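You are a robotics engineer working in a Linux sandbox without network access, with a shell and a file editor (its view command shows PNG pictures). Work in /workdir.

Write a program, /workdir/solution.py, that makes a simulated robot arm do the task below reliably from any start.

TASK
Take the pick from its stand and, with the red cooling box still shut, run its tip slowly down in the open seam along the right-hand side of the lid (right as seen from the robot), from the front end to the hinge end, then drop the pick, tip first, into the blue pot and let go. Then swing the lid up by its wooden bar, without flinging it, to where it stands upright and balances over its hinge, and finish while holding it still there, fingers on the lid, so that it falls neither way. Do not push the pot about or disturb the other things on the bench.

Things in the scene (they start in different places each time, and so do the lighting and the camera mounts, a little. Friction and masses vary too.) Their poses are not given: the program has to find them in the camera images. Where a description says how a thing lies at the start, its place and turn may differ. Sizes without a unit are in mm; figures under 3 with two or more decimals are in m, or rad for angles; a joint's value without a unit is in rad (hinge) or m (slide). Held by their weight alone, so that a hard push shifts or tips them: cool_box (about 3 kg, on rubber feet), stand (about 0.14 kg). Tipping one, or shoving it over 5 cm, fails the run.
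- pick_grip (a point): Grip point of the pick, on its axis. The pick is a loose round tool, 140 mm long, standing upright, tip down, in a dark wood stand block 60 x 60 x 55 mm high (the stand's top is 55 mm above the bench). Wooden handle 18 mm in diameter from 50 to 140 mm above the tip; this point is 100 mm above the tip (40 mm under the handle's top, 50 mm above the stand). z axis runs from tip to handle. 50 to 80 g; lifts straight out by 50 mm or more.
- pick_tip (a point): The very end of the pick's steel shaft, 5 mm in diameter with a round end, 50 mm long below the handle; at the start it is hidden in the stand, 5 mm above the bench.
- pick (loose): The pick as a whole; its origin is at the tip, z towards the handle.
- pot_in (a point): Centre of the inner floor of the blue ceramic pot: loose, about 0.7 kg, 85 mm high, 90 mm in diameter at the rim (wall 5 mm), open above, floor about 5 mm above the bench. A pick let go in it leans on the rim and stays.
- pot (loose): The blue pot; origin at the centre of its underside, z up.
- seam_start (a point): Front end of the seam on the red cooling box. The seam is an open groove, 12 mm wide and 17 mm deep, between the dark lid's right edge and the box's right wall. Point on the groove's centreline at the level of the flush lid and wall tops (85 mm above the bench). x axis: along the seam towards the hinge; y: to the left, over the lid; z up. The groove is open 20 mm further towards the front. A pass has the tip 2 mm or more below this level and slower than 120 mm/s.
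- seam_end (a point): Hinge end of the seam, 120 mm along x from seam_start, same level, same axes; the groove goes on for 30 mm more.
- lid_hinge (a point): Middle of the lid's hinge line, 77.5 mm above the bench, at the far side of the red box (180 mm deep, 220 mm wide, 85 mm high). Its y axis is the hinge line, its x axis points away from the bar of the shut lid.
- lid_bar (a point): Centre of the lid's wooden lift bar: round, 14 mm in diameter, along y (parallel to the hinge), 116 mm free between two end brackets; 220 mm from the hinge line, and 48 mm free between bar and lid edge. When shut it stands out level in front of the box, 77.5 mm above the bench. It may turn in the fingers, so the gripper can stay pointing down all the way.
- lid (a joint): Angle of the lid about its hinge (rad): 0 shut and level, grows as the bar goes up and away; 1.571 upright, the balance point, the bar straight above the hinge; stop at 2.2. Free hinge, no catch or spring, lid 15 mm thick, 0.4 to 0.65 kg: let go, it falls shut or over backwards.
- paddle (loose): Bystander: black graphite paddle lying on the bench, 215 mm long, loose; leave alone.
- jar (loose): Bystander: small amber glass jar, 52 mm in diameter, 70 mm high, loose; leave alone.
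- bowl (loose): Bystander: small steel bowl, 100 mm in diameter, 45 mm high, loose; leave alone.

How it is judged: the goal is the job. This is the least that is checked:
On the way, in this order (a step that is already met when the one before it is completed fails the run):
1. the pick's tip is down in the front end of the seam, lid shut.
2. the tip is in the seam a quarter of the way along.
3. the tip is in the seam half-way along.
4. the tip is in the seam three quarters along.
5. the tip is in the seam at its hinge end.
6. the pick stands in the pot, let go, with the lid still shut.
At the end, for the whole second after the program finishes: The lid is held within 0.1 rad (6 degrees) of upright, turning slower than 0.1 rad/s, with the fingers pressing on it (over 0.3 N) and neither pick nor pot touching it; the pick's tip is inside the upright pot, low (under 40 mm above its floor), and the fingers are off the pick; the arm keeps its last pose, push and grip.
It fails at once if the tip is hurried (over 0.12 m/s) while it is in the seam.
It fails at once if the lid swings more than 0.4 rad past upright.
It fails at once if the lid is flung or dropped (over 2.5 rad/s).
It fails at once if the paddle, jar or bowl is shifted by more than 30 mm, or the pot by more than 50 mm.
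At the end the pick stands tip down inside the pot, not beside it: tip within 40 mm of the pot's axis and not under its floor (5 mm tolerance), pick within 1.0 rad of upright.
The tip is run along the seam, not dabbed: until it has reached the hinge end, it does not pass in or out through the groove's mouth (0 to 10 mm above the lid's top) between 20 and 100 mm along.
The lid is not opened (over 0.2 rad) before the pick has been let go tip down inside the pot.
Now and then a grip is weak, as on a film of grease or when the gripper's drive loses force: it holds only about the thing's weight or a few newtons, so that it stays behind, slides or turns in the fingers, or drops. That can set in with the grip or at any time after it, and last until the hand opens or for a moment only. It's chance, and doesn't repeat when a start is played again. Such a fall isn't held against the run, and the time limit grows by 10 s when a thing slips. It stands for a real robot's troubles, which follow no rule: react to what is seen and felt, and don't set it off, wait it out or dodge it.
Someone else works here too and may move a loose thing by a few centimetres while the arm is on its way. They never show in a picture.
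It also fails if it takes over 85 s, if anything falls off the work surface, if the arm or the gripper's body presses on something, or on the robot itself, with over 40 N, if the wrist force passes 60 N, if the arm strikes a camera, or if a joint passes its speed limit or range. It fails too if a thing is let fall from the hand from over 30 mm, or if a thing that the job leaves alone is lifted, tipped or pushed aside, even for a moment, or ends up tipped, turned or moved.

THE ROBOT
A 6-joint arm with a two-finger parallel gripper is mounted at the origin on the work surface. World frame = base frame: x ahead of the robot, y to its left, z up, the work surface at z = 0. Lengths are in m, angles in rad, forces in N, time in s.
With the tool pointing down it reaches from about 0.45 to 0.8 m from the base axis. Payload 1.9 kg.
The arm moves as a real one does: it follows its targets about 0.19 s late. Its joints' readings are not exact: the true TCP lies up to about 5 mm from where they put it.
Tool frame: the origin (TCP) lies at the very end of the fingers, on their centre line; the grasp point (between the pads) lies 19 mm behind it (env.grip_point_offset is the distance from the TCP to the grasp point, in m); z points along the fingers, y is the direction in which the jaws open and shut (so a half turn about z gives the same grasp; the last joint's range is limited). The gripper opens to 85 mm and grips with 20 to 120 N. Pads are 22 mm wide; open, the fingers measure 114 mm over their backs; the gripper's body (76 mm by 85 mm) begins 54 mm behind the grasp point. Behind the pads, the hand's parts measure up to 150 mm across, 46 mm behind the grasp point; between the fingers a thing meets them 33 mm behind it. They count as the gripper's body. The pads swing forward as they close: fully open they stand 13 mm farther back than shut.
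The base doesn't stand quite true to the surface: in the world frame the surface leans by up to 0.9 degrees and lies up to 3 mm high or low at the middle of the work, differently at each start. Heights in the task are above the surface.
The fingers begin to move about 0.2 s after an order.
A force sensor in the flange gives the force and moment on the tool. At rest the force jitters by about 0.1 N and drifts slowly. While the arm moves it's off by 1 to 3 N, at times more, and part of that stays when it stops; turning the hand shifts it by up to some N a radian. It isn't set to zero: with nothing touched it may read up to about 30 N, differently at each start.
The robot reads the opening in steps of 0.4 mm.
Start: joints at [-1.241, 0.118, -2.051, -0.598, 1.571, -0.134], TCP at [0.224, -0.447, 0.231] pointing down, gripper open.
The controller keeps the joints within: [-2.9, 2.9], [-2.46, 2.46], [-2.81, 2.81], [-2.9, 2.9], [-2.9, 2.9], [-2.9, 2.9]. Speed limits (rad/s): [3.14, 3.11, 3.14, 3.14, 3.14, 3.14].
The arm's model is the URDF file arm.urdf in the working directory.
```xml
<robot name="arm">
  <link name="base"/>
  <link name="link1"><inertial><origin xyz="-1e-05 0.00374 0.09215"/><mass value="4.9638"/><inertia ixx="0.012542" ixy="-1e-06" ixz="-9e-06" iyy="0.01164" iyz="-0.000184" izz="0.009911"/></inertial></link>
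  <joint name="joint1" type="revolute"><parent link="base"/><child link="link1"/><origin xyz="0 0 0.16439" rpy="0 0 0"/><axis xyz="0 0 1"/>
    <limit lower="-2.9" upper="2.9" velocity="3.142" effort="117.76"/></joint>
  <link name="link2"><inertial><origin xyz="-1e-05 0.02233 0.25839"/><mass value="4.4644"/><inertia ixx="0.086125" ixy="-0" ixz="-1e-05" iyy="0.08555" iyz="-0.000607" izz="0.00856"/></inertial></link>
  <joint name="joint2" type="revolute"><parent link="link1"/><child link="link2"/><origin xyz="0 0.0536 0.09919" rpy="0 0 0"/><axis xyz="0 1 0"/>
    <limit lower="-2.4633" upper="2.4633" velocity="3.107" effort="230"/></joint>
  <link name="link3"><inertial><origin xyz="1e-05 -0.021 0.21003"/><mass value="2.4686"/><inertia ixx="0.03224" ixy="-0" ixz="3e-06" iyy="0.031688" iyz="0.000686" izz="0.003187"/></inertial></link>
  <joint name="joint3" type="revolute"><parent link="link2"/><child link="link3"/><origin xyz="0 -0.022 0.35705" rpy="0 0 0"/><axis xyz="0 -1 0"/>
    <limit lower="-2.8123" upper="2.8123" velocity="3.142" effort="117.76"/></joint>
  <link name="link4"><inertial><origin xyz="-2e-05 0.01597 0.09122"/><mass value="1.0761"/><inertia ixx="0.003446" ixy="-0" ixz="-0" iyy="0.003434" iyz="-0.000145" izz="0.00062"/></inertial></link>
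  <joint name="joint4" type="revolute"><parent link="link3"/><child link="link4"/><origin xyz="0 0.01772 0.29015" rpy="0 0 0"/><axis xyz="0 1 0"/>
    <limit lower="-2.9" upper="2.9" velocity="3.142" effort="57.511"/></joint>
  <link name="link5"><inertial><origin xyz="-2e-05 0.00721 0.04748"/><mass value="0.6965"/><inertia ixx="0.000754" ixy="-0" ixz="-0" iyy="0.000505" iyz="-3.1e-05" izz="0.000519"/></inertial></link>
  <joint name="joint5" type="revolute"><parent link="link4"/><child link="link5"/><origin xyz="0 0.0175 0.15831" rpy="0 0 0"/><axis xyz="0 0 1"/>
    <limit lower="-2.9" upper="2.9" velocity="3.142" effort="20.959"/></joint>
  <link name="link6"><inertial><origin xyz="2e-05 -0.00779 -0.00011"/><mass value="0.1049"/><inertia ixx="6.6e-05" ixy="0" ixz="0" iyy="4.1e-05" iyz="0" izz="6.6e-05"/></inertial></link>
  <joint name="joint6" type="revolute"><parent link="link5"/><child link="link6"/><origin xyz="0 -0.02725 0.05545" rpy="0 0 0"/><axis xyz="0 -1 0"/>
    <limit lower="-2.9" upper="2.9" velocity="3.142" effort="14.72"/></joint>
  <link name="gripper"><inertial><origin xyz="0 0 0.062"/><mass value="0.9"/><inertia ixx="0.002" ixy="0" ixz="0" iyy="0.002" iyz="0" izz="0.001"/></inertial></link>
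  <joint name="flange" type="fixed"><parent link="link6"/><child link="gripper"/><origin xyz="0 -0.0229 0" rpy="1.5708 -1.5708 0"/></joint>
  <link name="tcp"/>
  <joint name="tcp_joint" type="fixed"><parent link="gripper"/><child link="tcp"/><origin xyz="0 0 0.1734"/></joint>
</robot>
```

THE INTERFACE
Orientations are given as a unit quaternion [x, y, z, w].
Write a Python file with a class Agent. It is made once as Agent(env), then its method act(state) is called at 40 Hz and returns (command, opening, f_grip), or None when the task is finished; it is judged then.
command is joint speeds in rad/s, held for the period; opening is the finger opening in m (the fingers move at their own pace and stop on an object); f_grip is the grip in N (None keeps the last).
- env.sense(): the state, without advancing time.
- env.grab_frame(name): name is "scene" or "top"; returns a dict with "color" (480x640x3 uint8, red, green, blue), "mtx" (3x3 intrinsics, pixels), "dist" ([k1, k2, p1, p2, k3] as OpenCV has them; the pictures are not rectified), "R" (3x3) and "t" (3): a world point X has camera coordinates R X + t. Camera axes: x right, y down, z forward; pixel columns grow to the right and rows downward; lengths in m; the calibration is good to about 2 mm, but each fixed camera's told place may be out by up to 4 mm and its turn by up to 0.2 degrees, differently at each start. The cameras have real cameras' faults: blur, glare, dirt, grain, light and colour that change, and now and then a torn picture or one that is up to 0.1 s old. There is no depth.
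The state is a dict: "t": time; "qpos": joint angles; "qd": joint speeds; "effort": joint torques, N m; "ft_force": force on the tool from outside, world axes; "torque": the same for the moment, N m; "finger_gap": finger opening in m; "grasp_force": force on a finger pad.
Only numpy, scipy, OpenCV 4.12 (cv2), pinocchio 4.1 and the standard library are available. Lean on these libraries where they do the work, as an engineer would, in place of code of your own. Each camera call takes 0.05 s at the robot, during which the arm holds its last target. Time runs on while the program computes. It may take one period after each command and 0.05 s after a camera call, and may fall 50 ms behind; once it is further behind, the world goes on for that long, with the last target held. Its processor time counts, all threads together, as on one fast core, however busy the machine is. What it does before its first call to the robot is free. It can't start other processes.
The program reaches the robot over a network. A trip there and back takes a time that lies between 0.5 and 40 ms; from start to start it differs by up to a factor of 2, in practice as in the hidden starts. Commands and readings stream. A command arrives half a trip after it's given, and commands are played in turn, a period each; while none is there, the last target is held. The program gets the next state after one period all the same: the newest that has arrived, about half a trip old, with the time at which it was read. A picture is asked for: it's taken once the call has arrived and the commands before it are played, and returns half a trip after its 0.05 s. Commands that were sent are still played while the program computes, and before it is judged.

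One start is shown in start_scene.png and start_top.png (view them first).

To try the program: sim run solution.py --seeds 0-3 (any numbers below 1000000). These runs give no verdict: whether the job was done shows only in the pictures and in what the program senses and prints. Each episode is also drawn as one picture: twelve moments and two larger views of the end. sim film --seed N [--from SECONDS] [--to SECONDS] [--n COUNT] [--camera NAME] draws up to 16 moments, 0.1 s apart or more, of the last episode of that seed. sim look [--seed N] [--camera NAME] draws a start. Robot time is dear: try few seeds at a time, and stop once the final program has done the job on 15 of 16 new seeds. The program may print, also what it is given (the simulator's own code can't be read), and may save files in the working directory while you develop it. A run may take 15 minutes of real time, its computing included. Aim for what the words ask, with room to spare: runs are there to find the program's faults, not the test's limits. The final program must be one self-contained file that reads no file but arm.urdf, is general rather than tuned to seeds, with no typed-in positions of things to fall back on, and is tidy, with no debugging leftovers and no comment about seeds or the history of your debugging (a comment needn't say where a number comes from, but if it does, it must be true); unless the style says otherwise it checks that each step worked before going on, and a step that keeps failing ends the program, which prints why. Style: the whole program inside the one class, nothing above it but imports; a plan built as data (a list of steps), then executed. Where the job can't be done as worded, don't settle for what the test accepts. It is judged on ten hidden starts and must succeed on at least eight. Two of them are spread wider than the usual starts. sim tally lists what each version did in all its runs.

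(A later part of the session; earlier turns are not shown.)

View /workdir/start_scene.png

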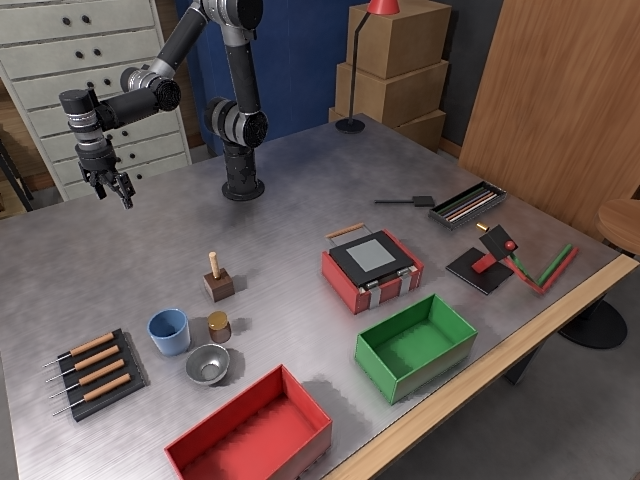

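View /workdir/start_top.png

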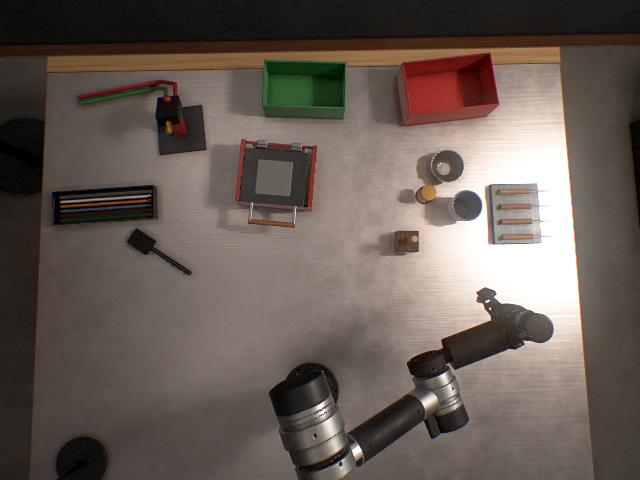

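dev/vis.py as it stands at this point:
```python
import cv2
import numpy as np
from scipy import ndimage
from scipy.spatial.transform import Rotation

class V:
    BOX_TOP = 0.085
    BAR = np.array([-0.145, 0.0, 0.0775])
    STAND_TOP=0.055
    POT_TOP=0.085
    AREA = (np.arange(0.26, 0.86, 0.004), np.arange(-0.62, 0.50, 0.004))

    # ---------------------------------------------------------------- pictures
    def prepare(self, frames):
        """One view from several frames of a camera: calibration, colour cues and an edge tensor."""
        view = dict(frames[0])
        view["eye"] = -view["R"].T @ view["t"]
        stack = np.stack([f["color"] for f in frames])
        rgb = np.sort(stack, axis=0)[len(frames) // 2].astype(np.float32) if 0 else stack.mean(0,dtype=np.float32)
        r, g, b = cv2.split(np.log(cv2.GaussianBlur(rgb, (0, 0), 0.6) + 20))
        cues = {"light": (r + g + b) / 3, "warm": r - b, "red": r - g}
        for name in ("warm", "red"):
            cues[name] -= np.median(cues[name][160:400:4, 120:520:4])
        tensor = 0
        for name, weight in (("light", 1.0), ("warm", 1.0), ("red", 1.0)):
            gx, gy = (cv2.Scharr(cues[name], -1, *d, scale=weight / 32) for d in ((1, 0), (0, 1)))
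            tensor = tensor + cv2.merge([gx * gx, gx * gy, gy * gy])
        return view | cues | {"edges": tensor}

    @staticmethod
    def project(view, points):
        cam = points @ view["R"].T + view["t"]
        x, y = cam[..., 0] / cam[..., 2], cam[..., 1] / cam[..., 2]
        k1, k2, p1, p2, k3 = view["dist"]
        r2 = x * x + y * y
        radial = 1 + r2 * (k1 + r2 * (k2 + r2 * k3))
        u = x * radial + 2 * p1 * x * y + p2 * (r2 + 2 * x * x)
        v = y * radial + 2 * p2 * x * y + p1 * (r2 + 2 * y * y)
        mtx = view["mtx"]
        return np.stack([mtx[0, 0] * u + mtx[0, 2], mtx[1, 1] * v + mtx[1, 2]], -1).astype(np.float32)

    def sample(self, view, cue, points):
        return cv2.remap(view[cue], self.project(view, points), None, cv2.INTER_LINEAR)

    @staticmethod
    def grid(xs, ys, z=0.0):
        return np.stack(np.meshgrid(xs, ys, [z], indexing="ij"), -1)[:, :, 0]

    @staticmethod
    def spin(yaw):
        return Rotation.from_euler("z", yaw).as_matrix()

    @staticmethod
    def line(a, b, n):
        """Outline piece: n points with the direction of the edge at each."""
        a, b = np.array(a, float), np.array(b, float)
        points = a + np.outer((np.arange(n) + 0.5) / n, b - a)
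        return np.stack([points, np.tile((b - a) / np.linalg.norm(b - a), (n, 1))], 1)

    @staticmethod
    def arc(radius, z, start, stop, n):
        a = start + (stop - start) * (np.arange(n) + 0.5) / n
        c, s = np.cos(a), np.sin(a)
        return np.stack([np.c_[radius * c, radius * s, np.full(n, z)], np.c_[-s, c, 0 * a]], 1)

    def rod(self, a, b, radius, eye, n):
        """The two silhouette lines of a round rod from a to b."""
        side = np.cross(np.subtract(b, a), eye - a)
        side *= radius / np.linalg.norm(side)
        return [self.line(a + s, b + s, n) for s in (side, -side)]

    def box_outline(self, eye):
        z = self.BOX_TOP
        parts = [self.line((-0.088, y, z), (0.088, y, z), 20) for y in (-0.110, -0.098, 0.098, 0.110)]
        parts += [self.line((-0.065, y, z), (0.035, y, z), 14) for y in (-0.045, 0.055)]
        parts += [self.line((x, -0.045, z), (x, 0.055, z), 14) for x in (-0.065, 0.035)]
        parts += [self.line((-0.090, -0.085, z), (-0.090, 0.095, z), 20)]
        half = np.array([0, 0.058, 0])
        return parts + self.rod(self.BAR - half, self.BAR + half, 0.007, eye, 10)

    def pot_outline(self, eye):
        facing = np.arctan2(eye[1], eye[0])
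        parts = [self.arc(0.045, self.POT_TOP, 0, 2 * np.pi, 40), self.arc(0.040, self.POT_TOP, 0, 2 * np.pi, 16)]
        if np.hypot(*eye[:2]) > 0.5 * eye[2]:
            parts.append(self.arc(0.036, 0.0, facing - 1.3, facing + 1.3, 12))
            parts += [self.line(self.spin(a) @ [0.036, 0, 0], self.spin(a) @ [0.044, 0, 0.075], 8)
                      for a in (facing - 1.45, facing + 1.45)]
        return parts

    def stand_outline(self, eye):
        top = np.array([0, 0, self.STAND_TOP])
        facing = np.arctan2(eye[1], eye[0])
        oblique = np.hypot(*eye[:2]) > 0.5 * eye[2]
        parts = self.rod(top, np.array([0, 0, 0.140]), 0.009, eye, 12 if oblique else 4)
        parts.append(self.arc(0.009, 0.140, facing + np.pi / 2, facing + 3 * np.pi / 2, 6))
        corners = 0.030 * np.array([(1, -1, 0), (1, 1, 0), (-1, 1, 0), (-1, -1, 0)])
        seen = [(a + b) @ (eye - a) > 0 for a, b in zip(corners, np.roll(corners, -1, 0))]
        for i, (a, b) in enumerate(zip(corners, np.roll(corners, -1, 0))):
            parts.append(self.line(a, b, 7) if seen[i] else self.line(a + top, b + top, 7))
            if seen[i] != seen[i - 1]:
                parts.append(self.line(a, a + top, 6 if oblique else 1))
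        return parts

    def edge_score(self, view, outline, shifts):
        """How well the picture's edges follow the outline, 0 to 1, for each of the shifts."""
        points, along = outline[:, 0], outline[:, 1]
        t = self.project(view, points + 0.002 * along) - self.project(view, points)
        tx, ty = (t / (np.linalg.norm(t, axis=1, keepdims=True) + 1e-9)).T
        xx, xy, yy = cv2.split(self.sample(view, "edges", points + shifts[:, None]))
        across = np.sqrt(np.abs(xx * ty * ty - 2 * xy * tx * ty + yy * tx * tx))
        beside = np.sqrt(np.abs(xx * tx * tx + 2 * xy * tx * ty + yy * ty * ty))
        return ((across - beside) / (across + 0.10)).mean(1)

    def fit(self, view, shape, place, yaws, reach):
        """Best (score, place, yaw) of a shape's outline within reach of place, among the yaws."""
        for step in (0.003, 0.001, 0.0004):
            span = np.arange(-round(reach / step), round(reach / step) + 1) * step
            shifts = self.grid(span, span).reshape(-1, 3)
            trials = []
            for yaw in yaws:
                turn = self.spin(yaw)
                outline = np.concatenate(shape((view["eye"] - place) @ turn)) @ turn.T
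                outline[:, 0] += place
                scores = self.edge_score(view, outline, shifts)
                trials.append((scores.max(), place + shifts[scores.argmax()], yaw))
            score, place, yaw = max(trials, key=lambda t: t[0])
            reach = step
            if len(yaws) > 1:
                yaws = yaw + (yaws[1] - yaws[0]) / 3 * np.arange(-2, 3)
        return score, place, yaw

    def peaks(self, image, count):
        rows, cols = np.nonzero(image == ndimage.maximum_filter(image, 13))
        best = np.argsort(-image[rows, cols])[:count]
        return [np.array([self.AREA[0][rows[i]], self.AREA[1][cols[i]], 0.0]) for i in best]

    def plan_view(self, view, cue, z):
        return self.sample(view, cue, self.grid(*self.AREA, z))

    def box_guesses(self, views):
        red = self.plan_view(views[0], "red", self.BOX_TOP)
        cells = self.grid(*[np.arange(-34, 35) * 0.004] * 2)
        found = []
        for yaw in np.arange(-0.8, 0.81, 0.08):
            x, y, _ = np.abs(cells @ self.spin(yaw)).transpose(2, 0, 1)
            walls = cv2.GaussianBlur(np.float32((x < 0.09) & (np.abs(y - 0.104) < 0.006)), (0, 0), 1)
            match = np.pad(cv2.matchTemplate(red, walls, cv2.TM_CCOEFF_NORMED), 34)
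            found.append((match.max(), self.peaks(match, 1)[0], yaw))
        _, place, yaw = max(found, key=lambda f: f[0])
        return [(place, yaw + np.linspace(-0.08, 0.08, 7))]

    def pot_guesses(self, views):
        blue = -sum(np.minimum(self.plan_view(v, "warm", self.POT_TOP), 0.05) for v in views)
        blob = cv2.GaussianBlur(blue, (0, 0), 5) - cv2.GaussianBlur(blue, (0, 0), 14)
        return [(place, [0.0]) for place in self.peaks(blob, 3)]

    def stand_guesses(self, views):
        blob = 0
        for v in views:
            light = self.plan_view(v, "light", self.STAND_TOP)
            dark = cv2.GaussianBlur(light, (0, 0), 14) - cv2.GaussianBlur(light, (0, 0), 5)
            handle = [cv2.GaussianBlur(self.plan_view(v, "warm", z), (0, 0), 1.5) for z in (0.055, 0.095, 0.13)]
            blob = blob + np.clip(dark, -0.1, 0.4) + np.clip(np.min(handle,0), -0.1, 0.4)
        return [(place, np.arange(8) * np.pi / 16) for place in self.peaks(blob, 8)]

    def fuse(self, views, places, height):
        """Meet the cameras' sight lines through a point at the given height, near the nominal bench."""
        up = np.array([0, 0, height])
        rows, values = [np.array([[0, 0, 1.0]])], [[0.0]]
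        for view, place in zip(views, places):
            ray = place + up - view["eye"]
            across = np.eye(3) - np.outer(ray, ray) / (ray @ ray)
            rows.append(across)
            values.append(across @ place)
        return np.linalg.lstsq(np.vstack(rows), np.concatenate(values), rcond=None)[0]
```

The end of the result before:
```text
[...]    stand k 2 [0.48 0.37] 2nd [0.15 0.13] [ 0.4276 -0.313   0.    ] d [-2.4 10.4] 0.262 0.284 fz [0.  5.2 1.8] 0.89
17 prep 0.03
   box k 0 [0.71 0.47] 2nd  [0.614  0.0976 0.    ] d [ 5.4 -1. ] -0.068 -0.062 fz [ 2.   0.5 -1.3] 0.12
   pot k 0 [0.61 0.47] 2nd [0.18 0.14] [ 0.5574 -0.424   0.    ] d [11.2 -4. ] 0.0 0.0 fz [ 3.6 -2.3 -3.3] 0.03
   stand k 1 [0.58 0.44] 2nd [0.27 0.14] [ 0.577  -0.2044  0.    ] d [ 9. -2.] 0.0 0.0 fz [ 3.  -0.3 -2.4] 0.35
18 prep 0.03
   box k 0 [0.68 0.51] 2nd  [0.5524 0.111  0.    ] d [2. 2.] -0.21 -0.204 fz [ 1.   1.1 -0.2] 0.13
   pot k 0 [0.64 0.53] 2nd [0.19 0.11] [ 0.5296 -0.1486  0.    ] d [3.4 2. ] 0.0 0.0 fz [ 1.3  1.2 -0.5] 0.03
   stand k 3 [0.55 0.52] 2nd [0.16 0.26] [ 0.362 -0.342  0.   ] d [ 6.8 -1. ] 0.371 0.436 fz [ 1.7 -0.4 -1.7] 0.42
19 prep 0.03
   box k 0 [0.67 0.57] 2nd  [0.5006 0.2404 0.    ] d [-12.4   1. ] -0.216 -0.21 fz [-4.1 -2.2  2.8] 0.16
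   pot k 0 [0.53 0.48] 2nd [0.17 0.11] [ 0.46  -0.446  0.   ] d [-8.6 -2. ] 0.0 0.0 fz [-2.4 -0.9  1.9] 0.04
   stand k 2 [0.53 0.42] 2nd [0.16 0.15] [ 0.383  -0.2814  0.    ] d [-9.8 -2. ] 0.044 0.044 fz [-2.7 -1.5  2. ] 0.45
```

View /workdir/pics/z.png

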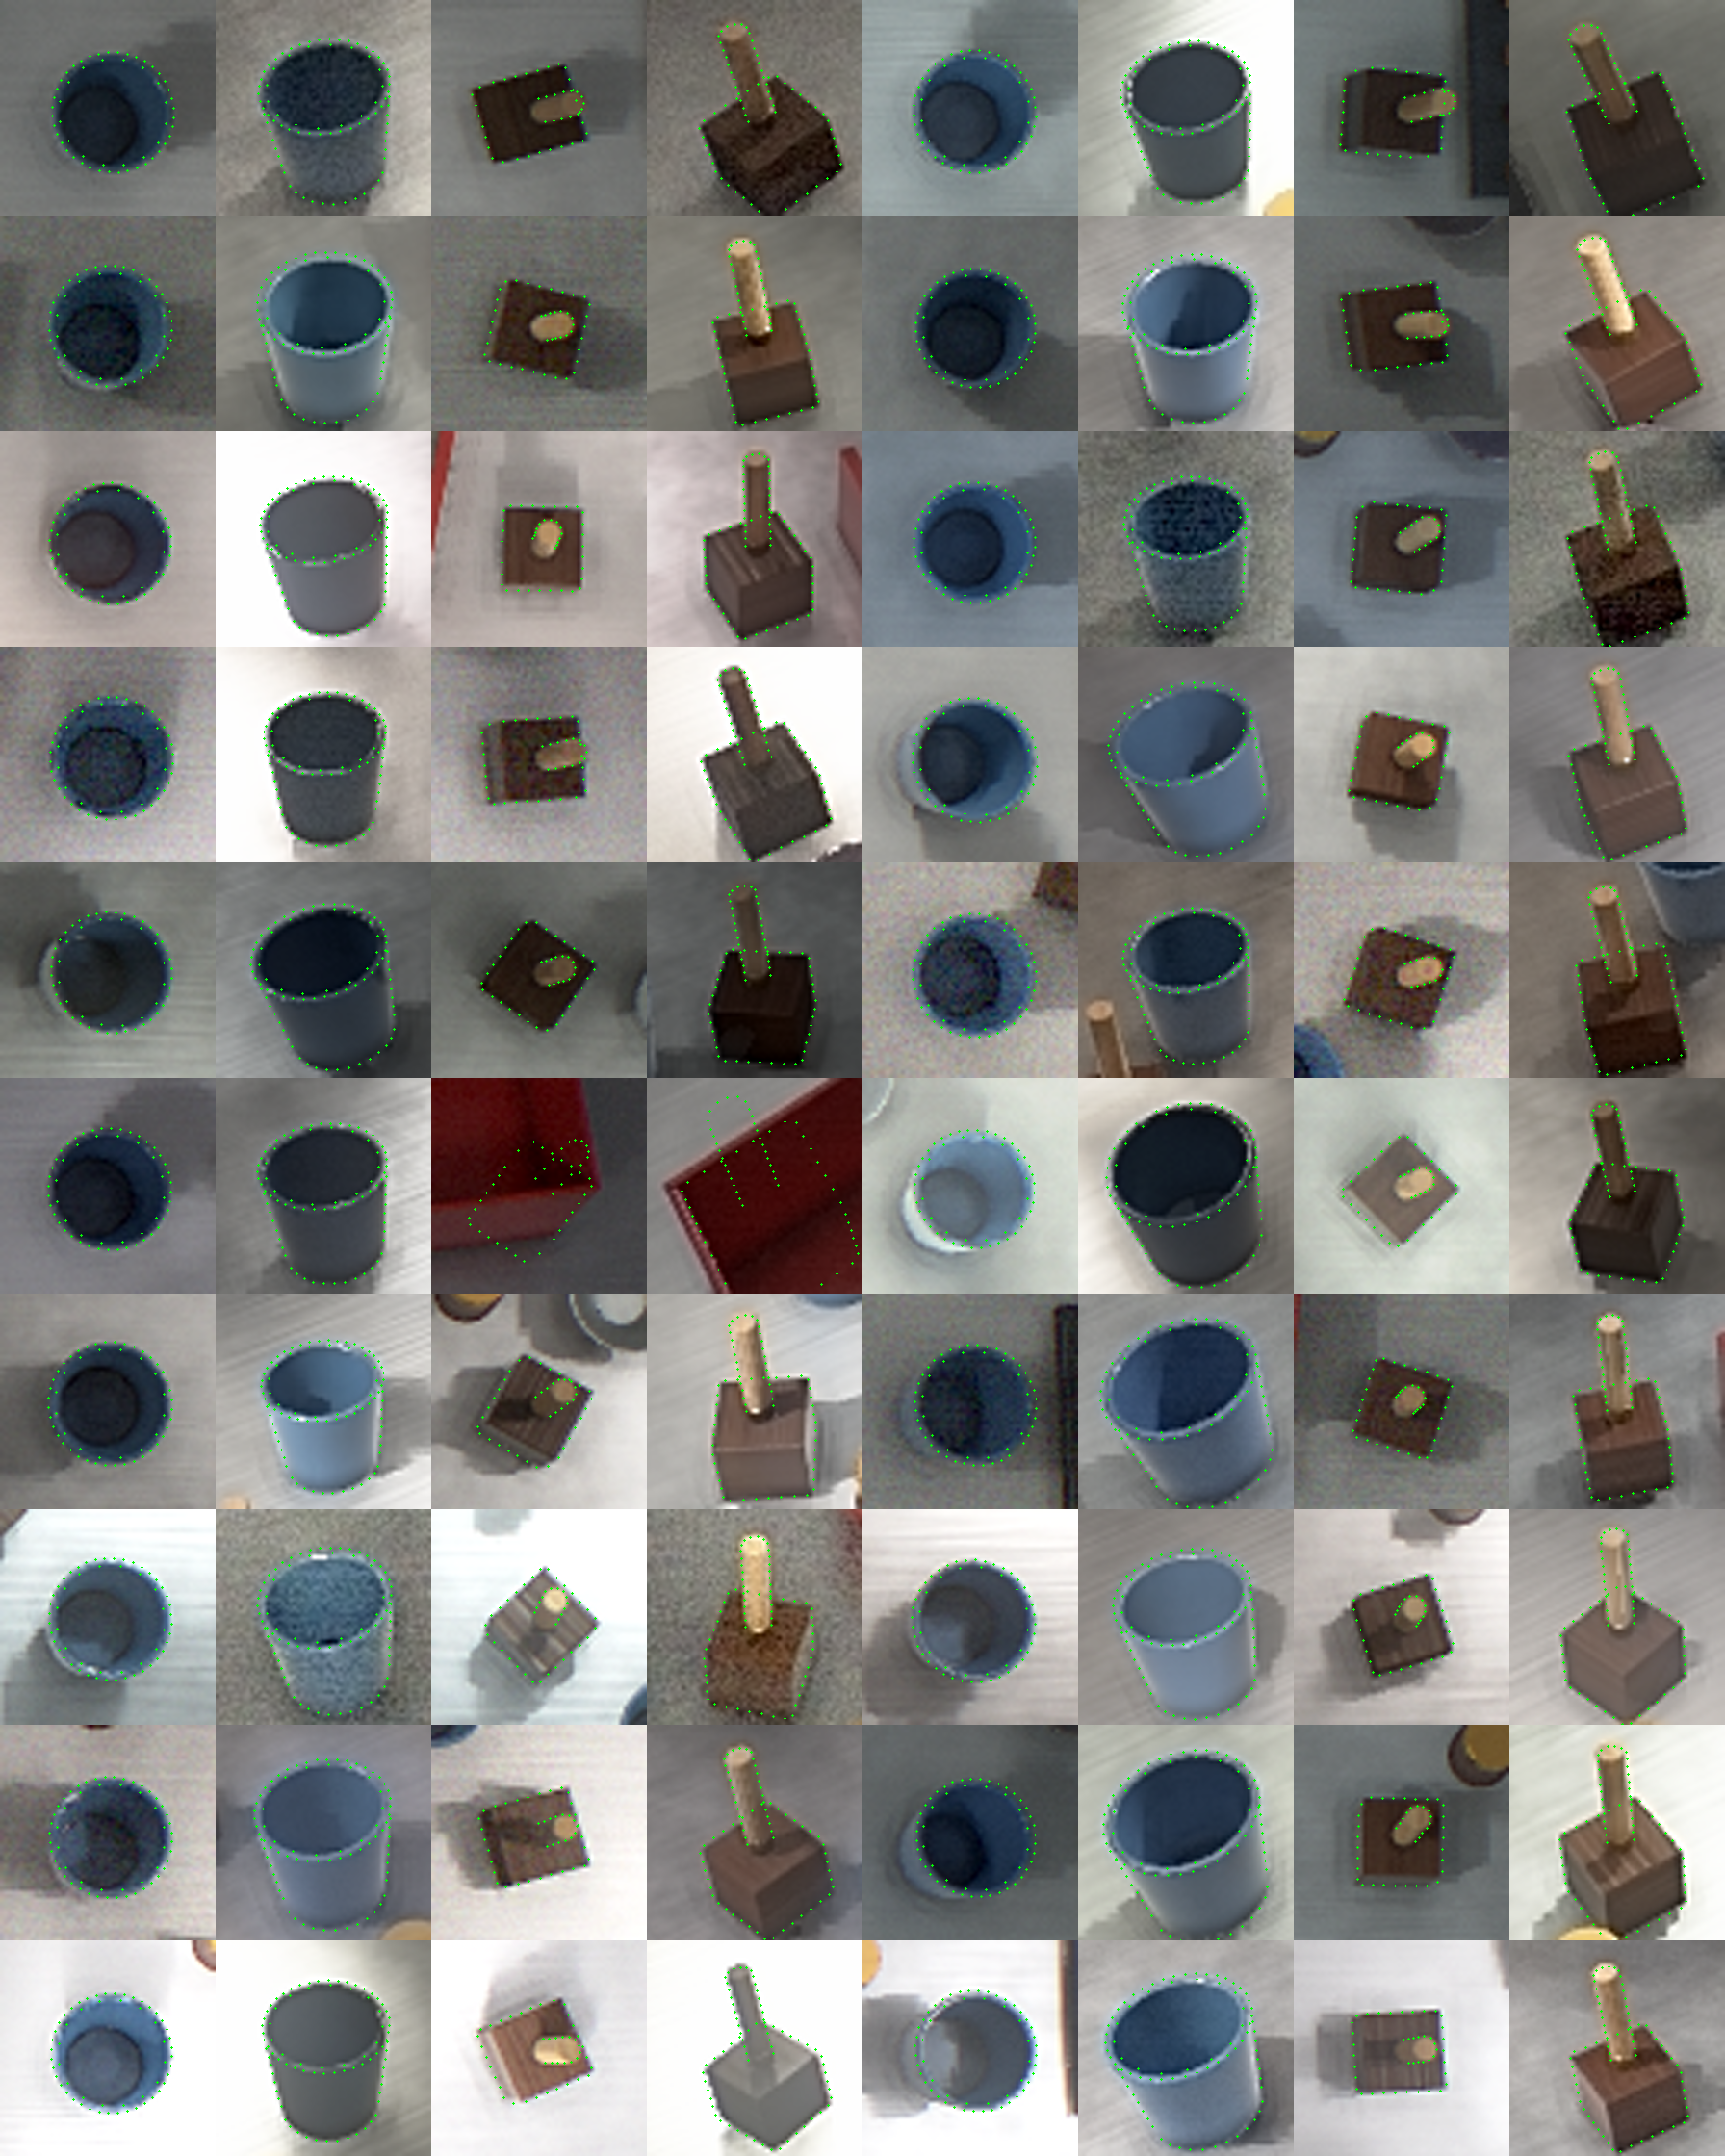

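```bash
cd /workdir/dev; python - <<'E'
s=open('vis.py').read()
a=s.index('    def stand_guesses');b=s.index('    def fuse')
s=s[:a]+'''    @staticmethod
    def blobs(image, inner, outer):
        return cv2.GaussianBlur(image, (0, 0), inner) - cv2.GaussianBlur(image, (0, 0), outer)

    def stand_guesses(self, views):
        votes = 0
        for v in views:
            block = -self.blobs(self.plan_view(v, "light", 0.040), 5, 12)
            handle = np.mean([self.blobs(self.plan_view(v, "warm", z), 1.5, 8) for z in (0.08, 0.105, 0.13)], 0)
            votes = votes + np.clip(block, -0.1, 0.25) + np.clip(handle, -0.1, 0.2)
        return [(place, np.arange(8) * np.pi / 16) for place in self.peaks(votes, 8)]

'''+s[b:]
s=s.replace('0.036','0.038')
open('vis.py','w').write(s)
E
python tv.py | grep -E "stand|pot" | cut -c1-50 | paste - -
```

```text
   pot k 0 [0.64 0.51] 2nd [0.17 0.15] [ 0.5124 -0	   stand k 0 [0.59 0.49] 2nd [0.12 0.19] [ 0.44  -
   pot k 0 [0.61 0.55] 2nd [0.16 0.11] [ 0.4734 -0	   stand k 0 [0.49 0.46] 2nd [0.49 0.46] [ 0.472  
   pot k 0 [0.59 0.43] 2nd [0.12 0.09] [ 0.577 -0.	   stand k 0 [0.59 0.47] 2nd [0.59 0.47] [ 0.3786 
   pot k 0 [0.62 0.45] 2nd [0.19 0.1 ] [ 0.5546 -0	   stand k 0 [0.55 0.42] 2nd [0.09 0.22] [ 0.376 -
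   pot k 0 [0.64 0.54] 2nd [0.19 0.1 ] [ 0.4316 -0	   stand k 1 [0.63 0.53] 2nd [0.12 0.26] [ 0.524 -
   pot k 0 [0.61 0.42] 2nd [0.16 0.12] [ 0.4176 -0	   stand k 0 [0.63 0.49] 2nd [0.12 0.19] [ 0.526 -
   pot k 0 [0.61 0.6 ] 2nd [0.19 0.13] [ 0.4666 -0	   stand k 1 [0.56 0.55] 2nd [0.08 0.24] [ 0.4364 
   pot k 0 [0.6 0.4] 2nd [0.19 0.08] [ 0.404  -0.4	   stand k 1 [0.64 0.45] 2nd [0.07 0.14] [ 0.4716 
   pot k 0 [0.6  0.51] 2nd [0.15 0.08] [ 0.4054 -0	   stand k 1 [0.66 0.54] 2nd [0.25 0.06] [ 0.423 -
   pot k 0 [0.6  0.44] 2nd [0.43 0.35] [ 0.3704 -0	   stand k 0 [0.63 0.42] 2nd [0.63 0.42] [ 0.452  
   pot k 0 [0.65 0.52] 2nd [0.39 0.31] [ 0.4344 -0	   stand k 0 [0.13 0.12] 2nd [0.13 0.12] [ 0.8166 
   pot k 0 [0.53 0.55] 2nd [0.16 0.12] [ 0.5884 -0	   stand k 0 [0.52 0.52] 2nd [0.52 0.52] [ 0.4484 
   pot k 0 [0.64 0.45] 2nd [0.14 0.08] [ 0.3854 -0	   stand k 0 [0.42 0.44] 2nd [0.08 0.17] [ 0.5296 
   pot k 0 [0.58 0.45] 2nd [0.15 0.07] [ 0.509 -0.	   stand k 5 [0.12 0.12] 2nd [0.12 0.12] [ 0.8644 
Traceback (most recent call last):
  File "/workdir/dev/tv.py", line 24, in <module>
    tiles.append(np.hstack(row))
                 ~~~~~~~~~^^^^^
ValueError: all the input array dimensions except for the concatenation axis must match exactly, but along dimension 0, the array at index 0 has size 224 and the array at index 3 has size 152
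```

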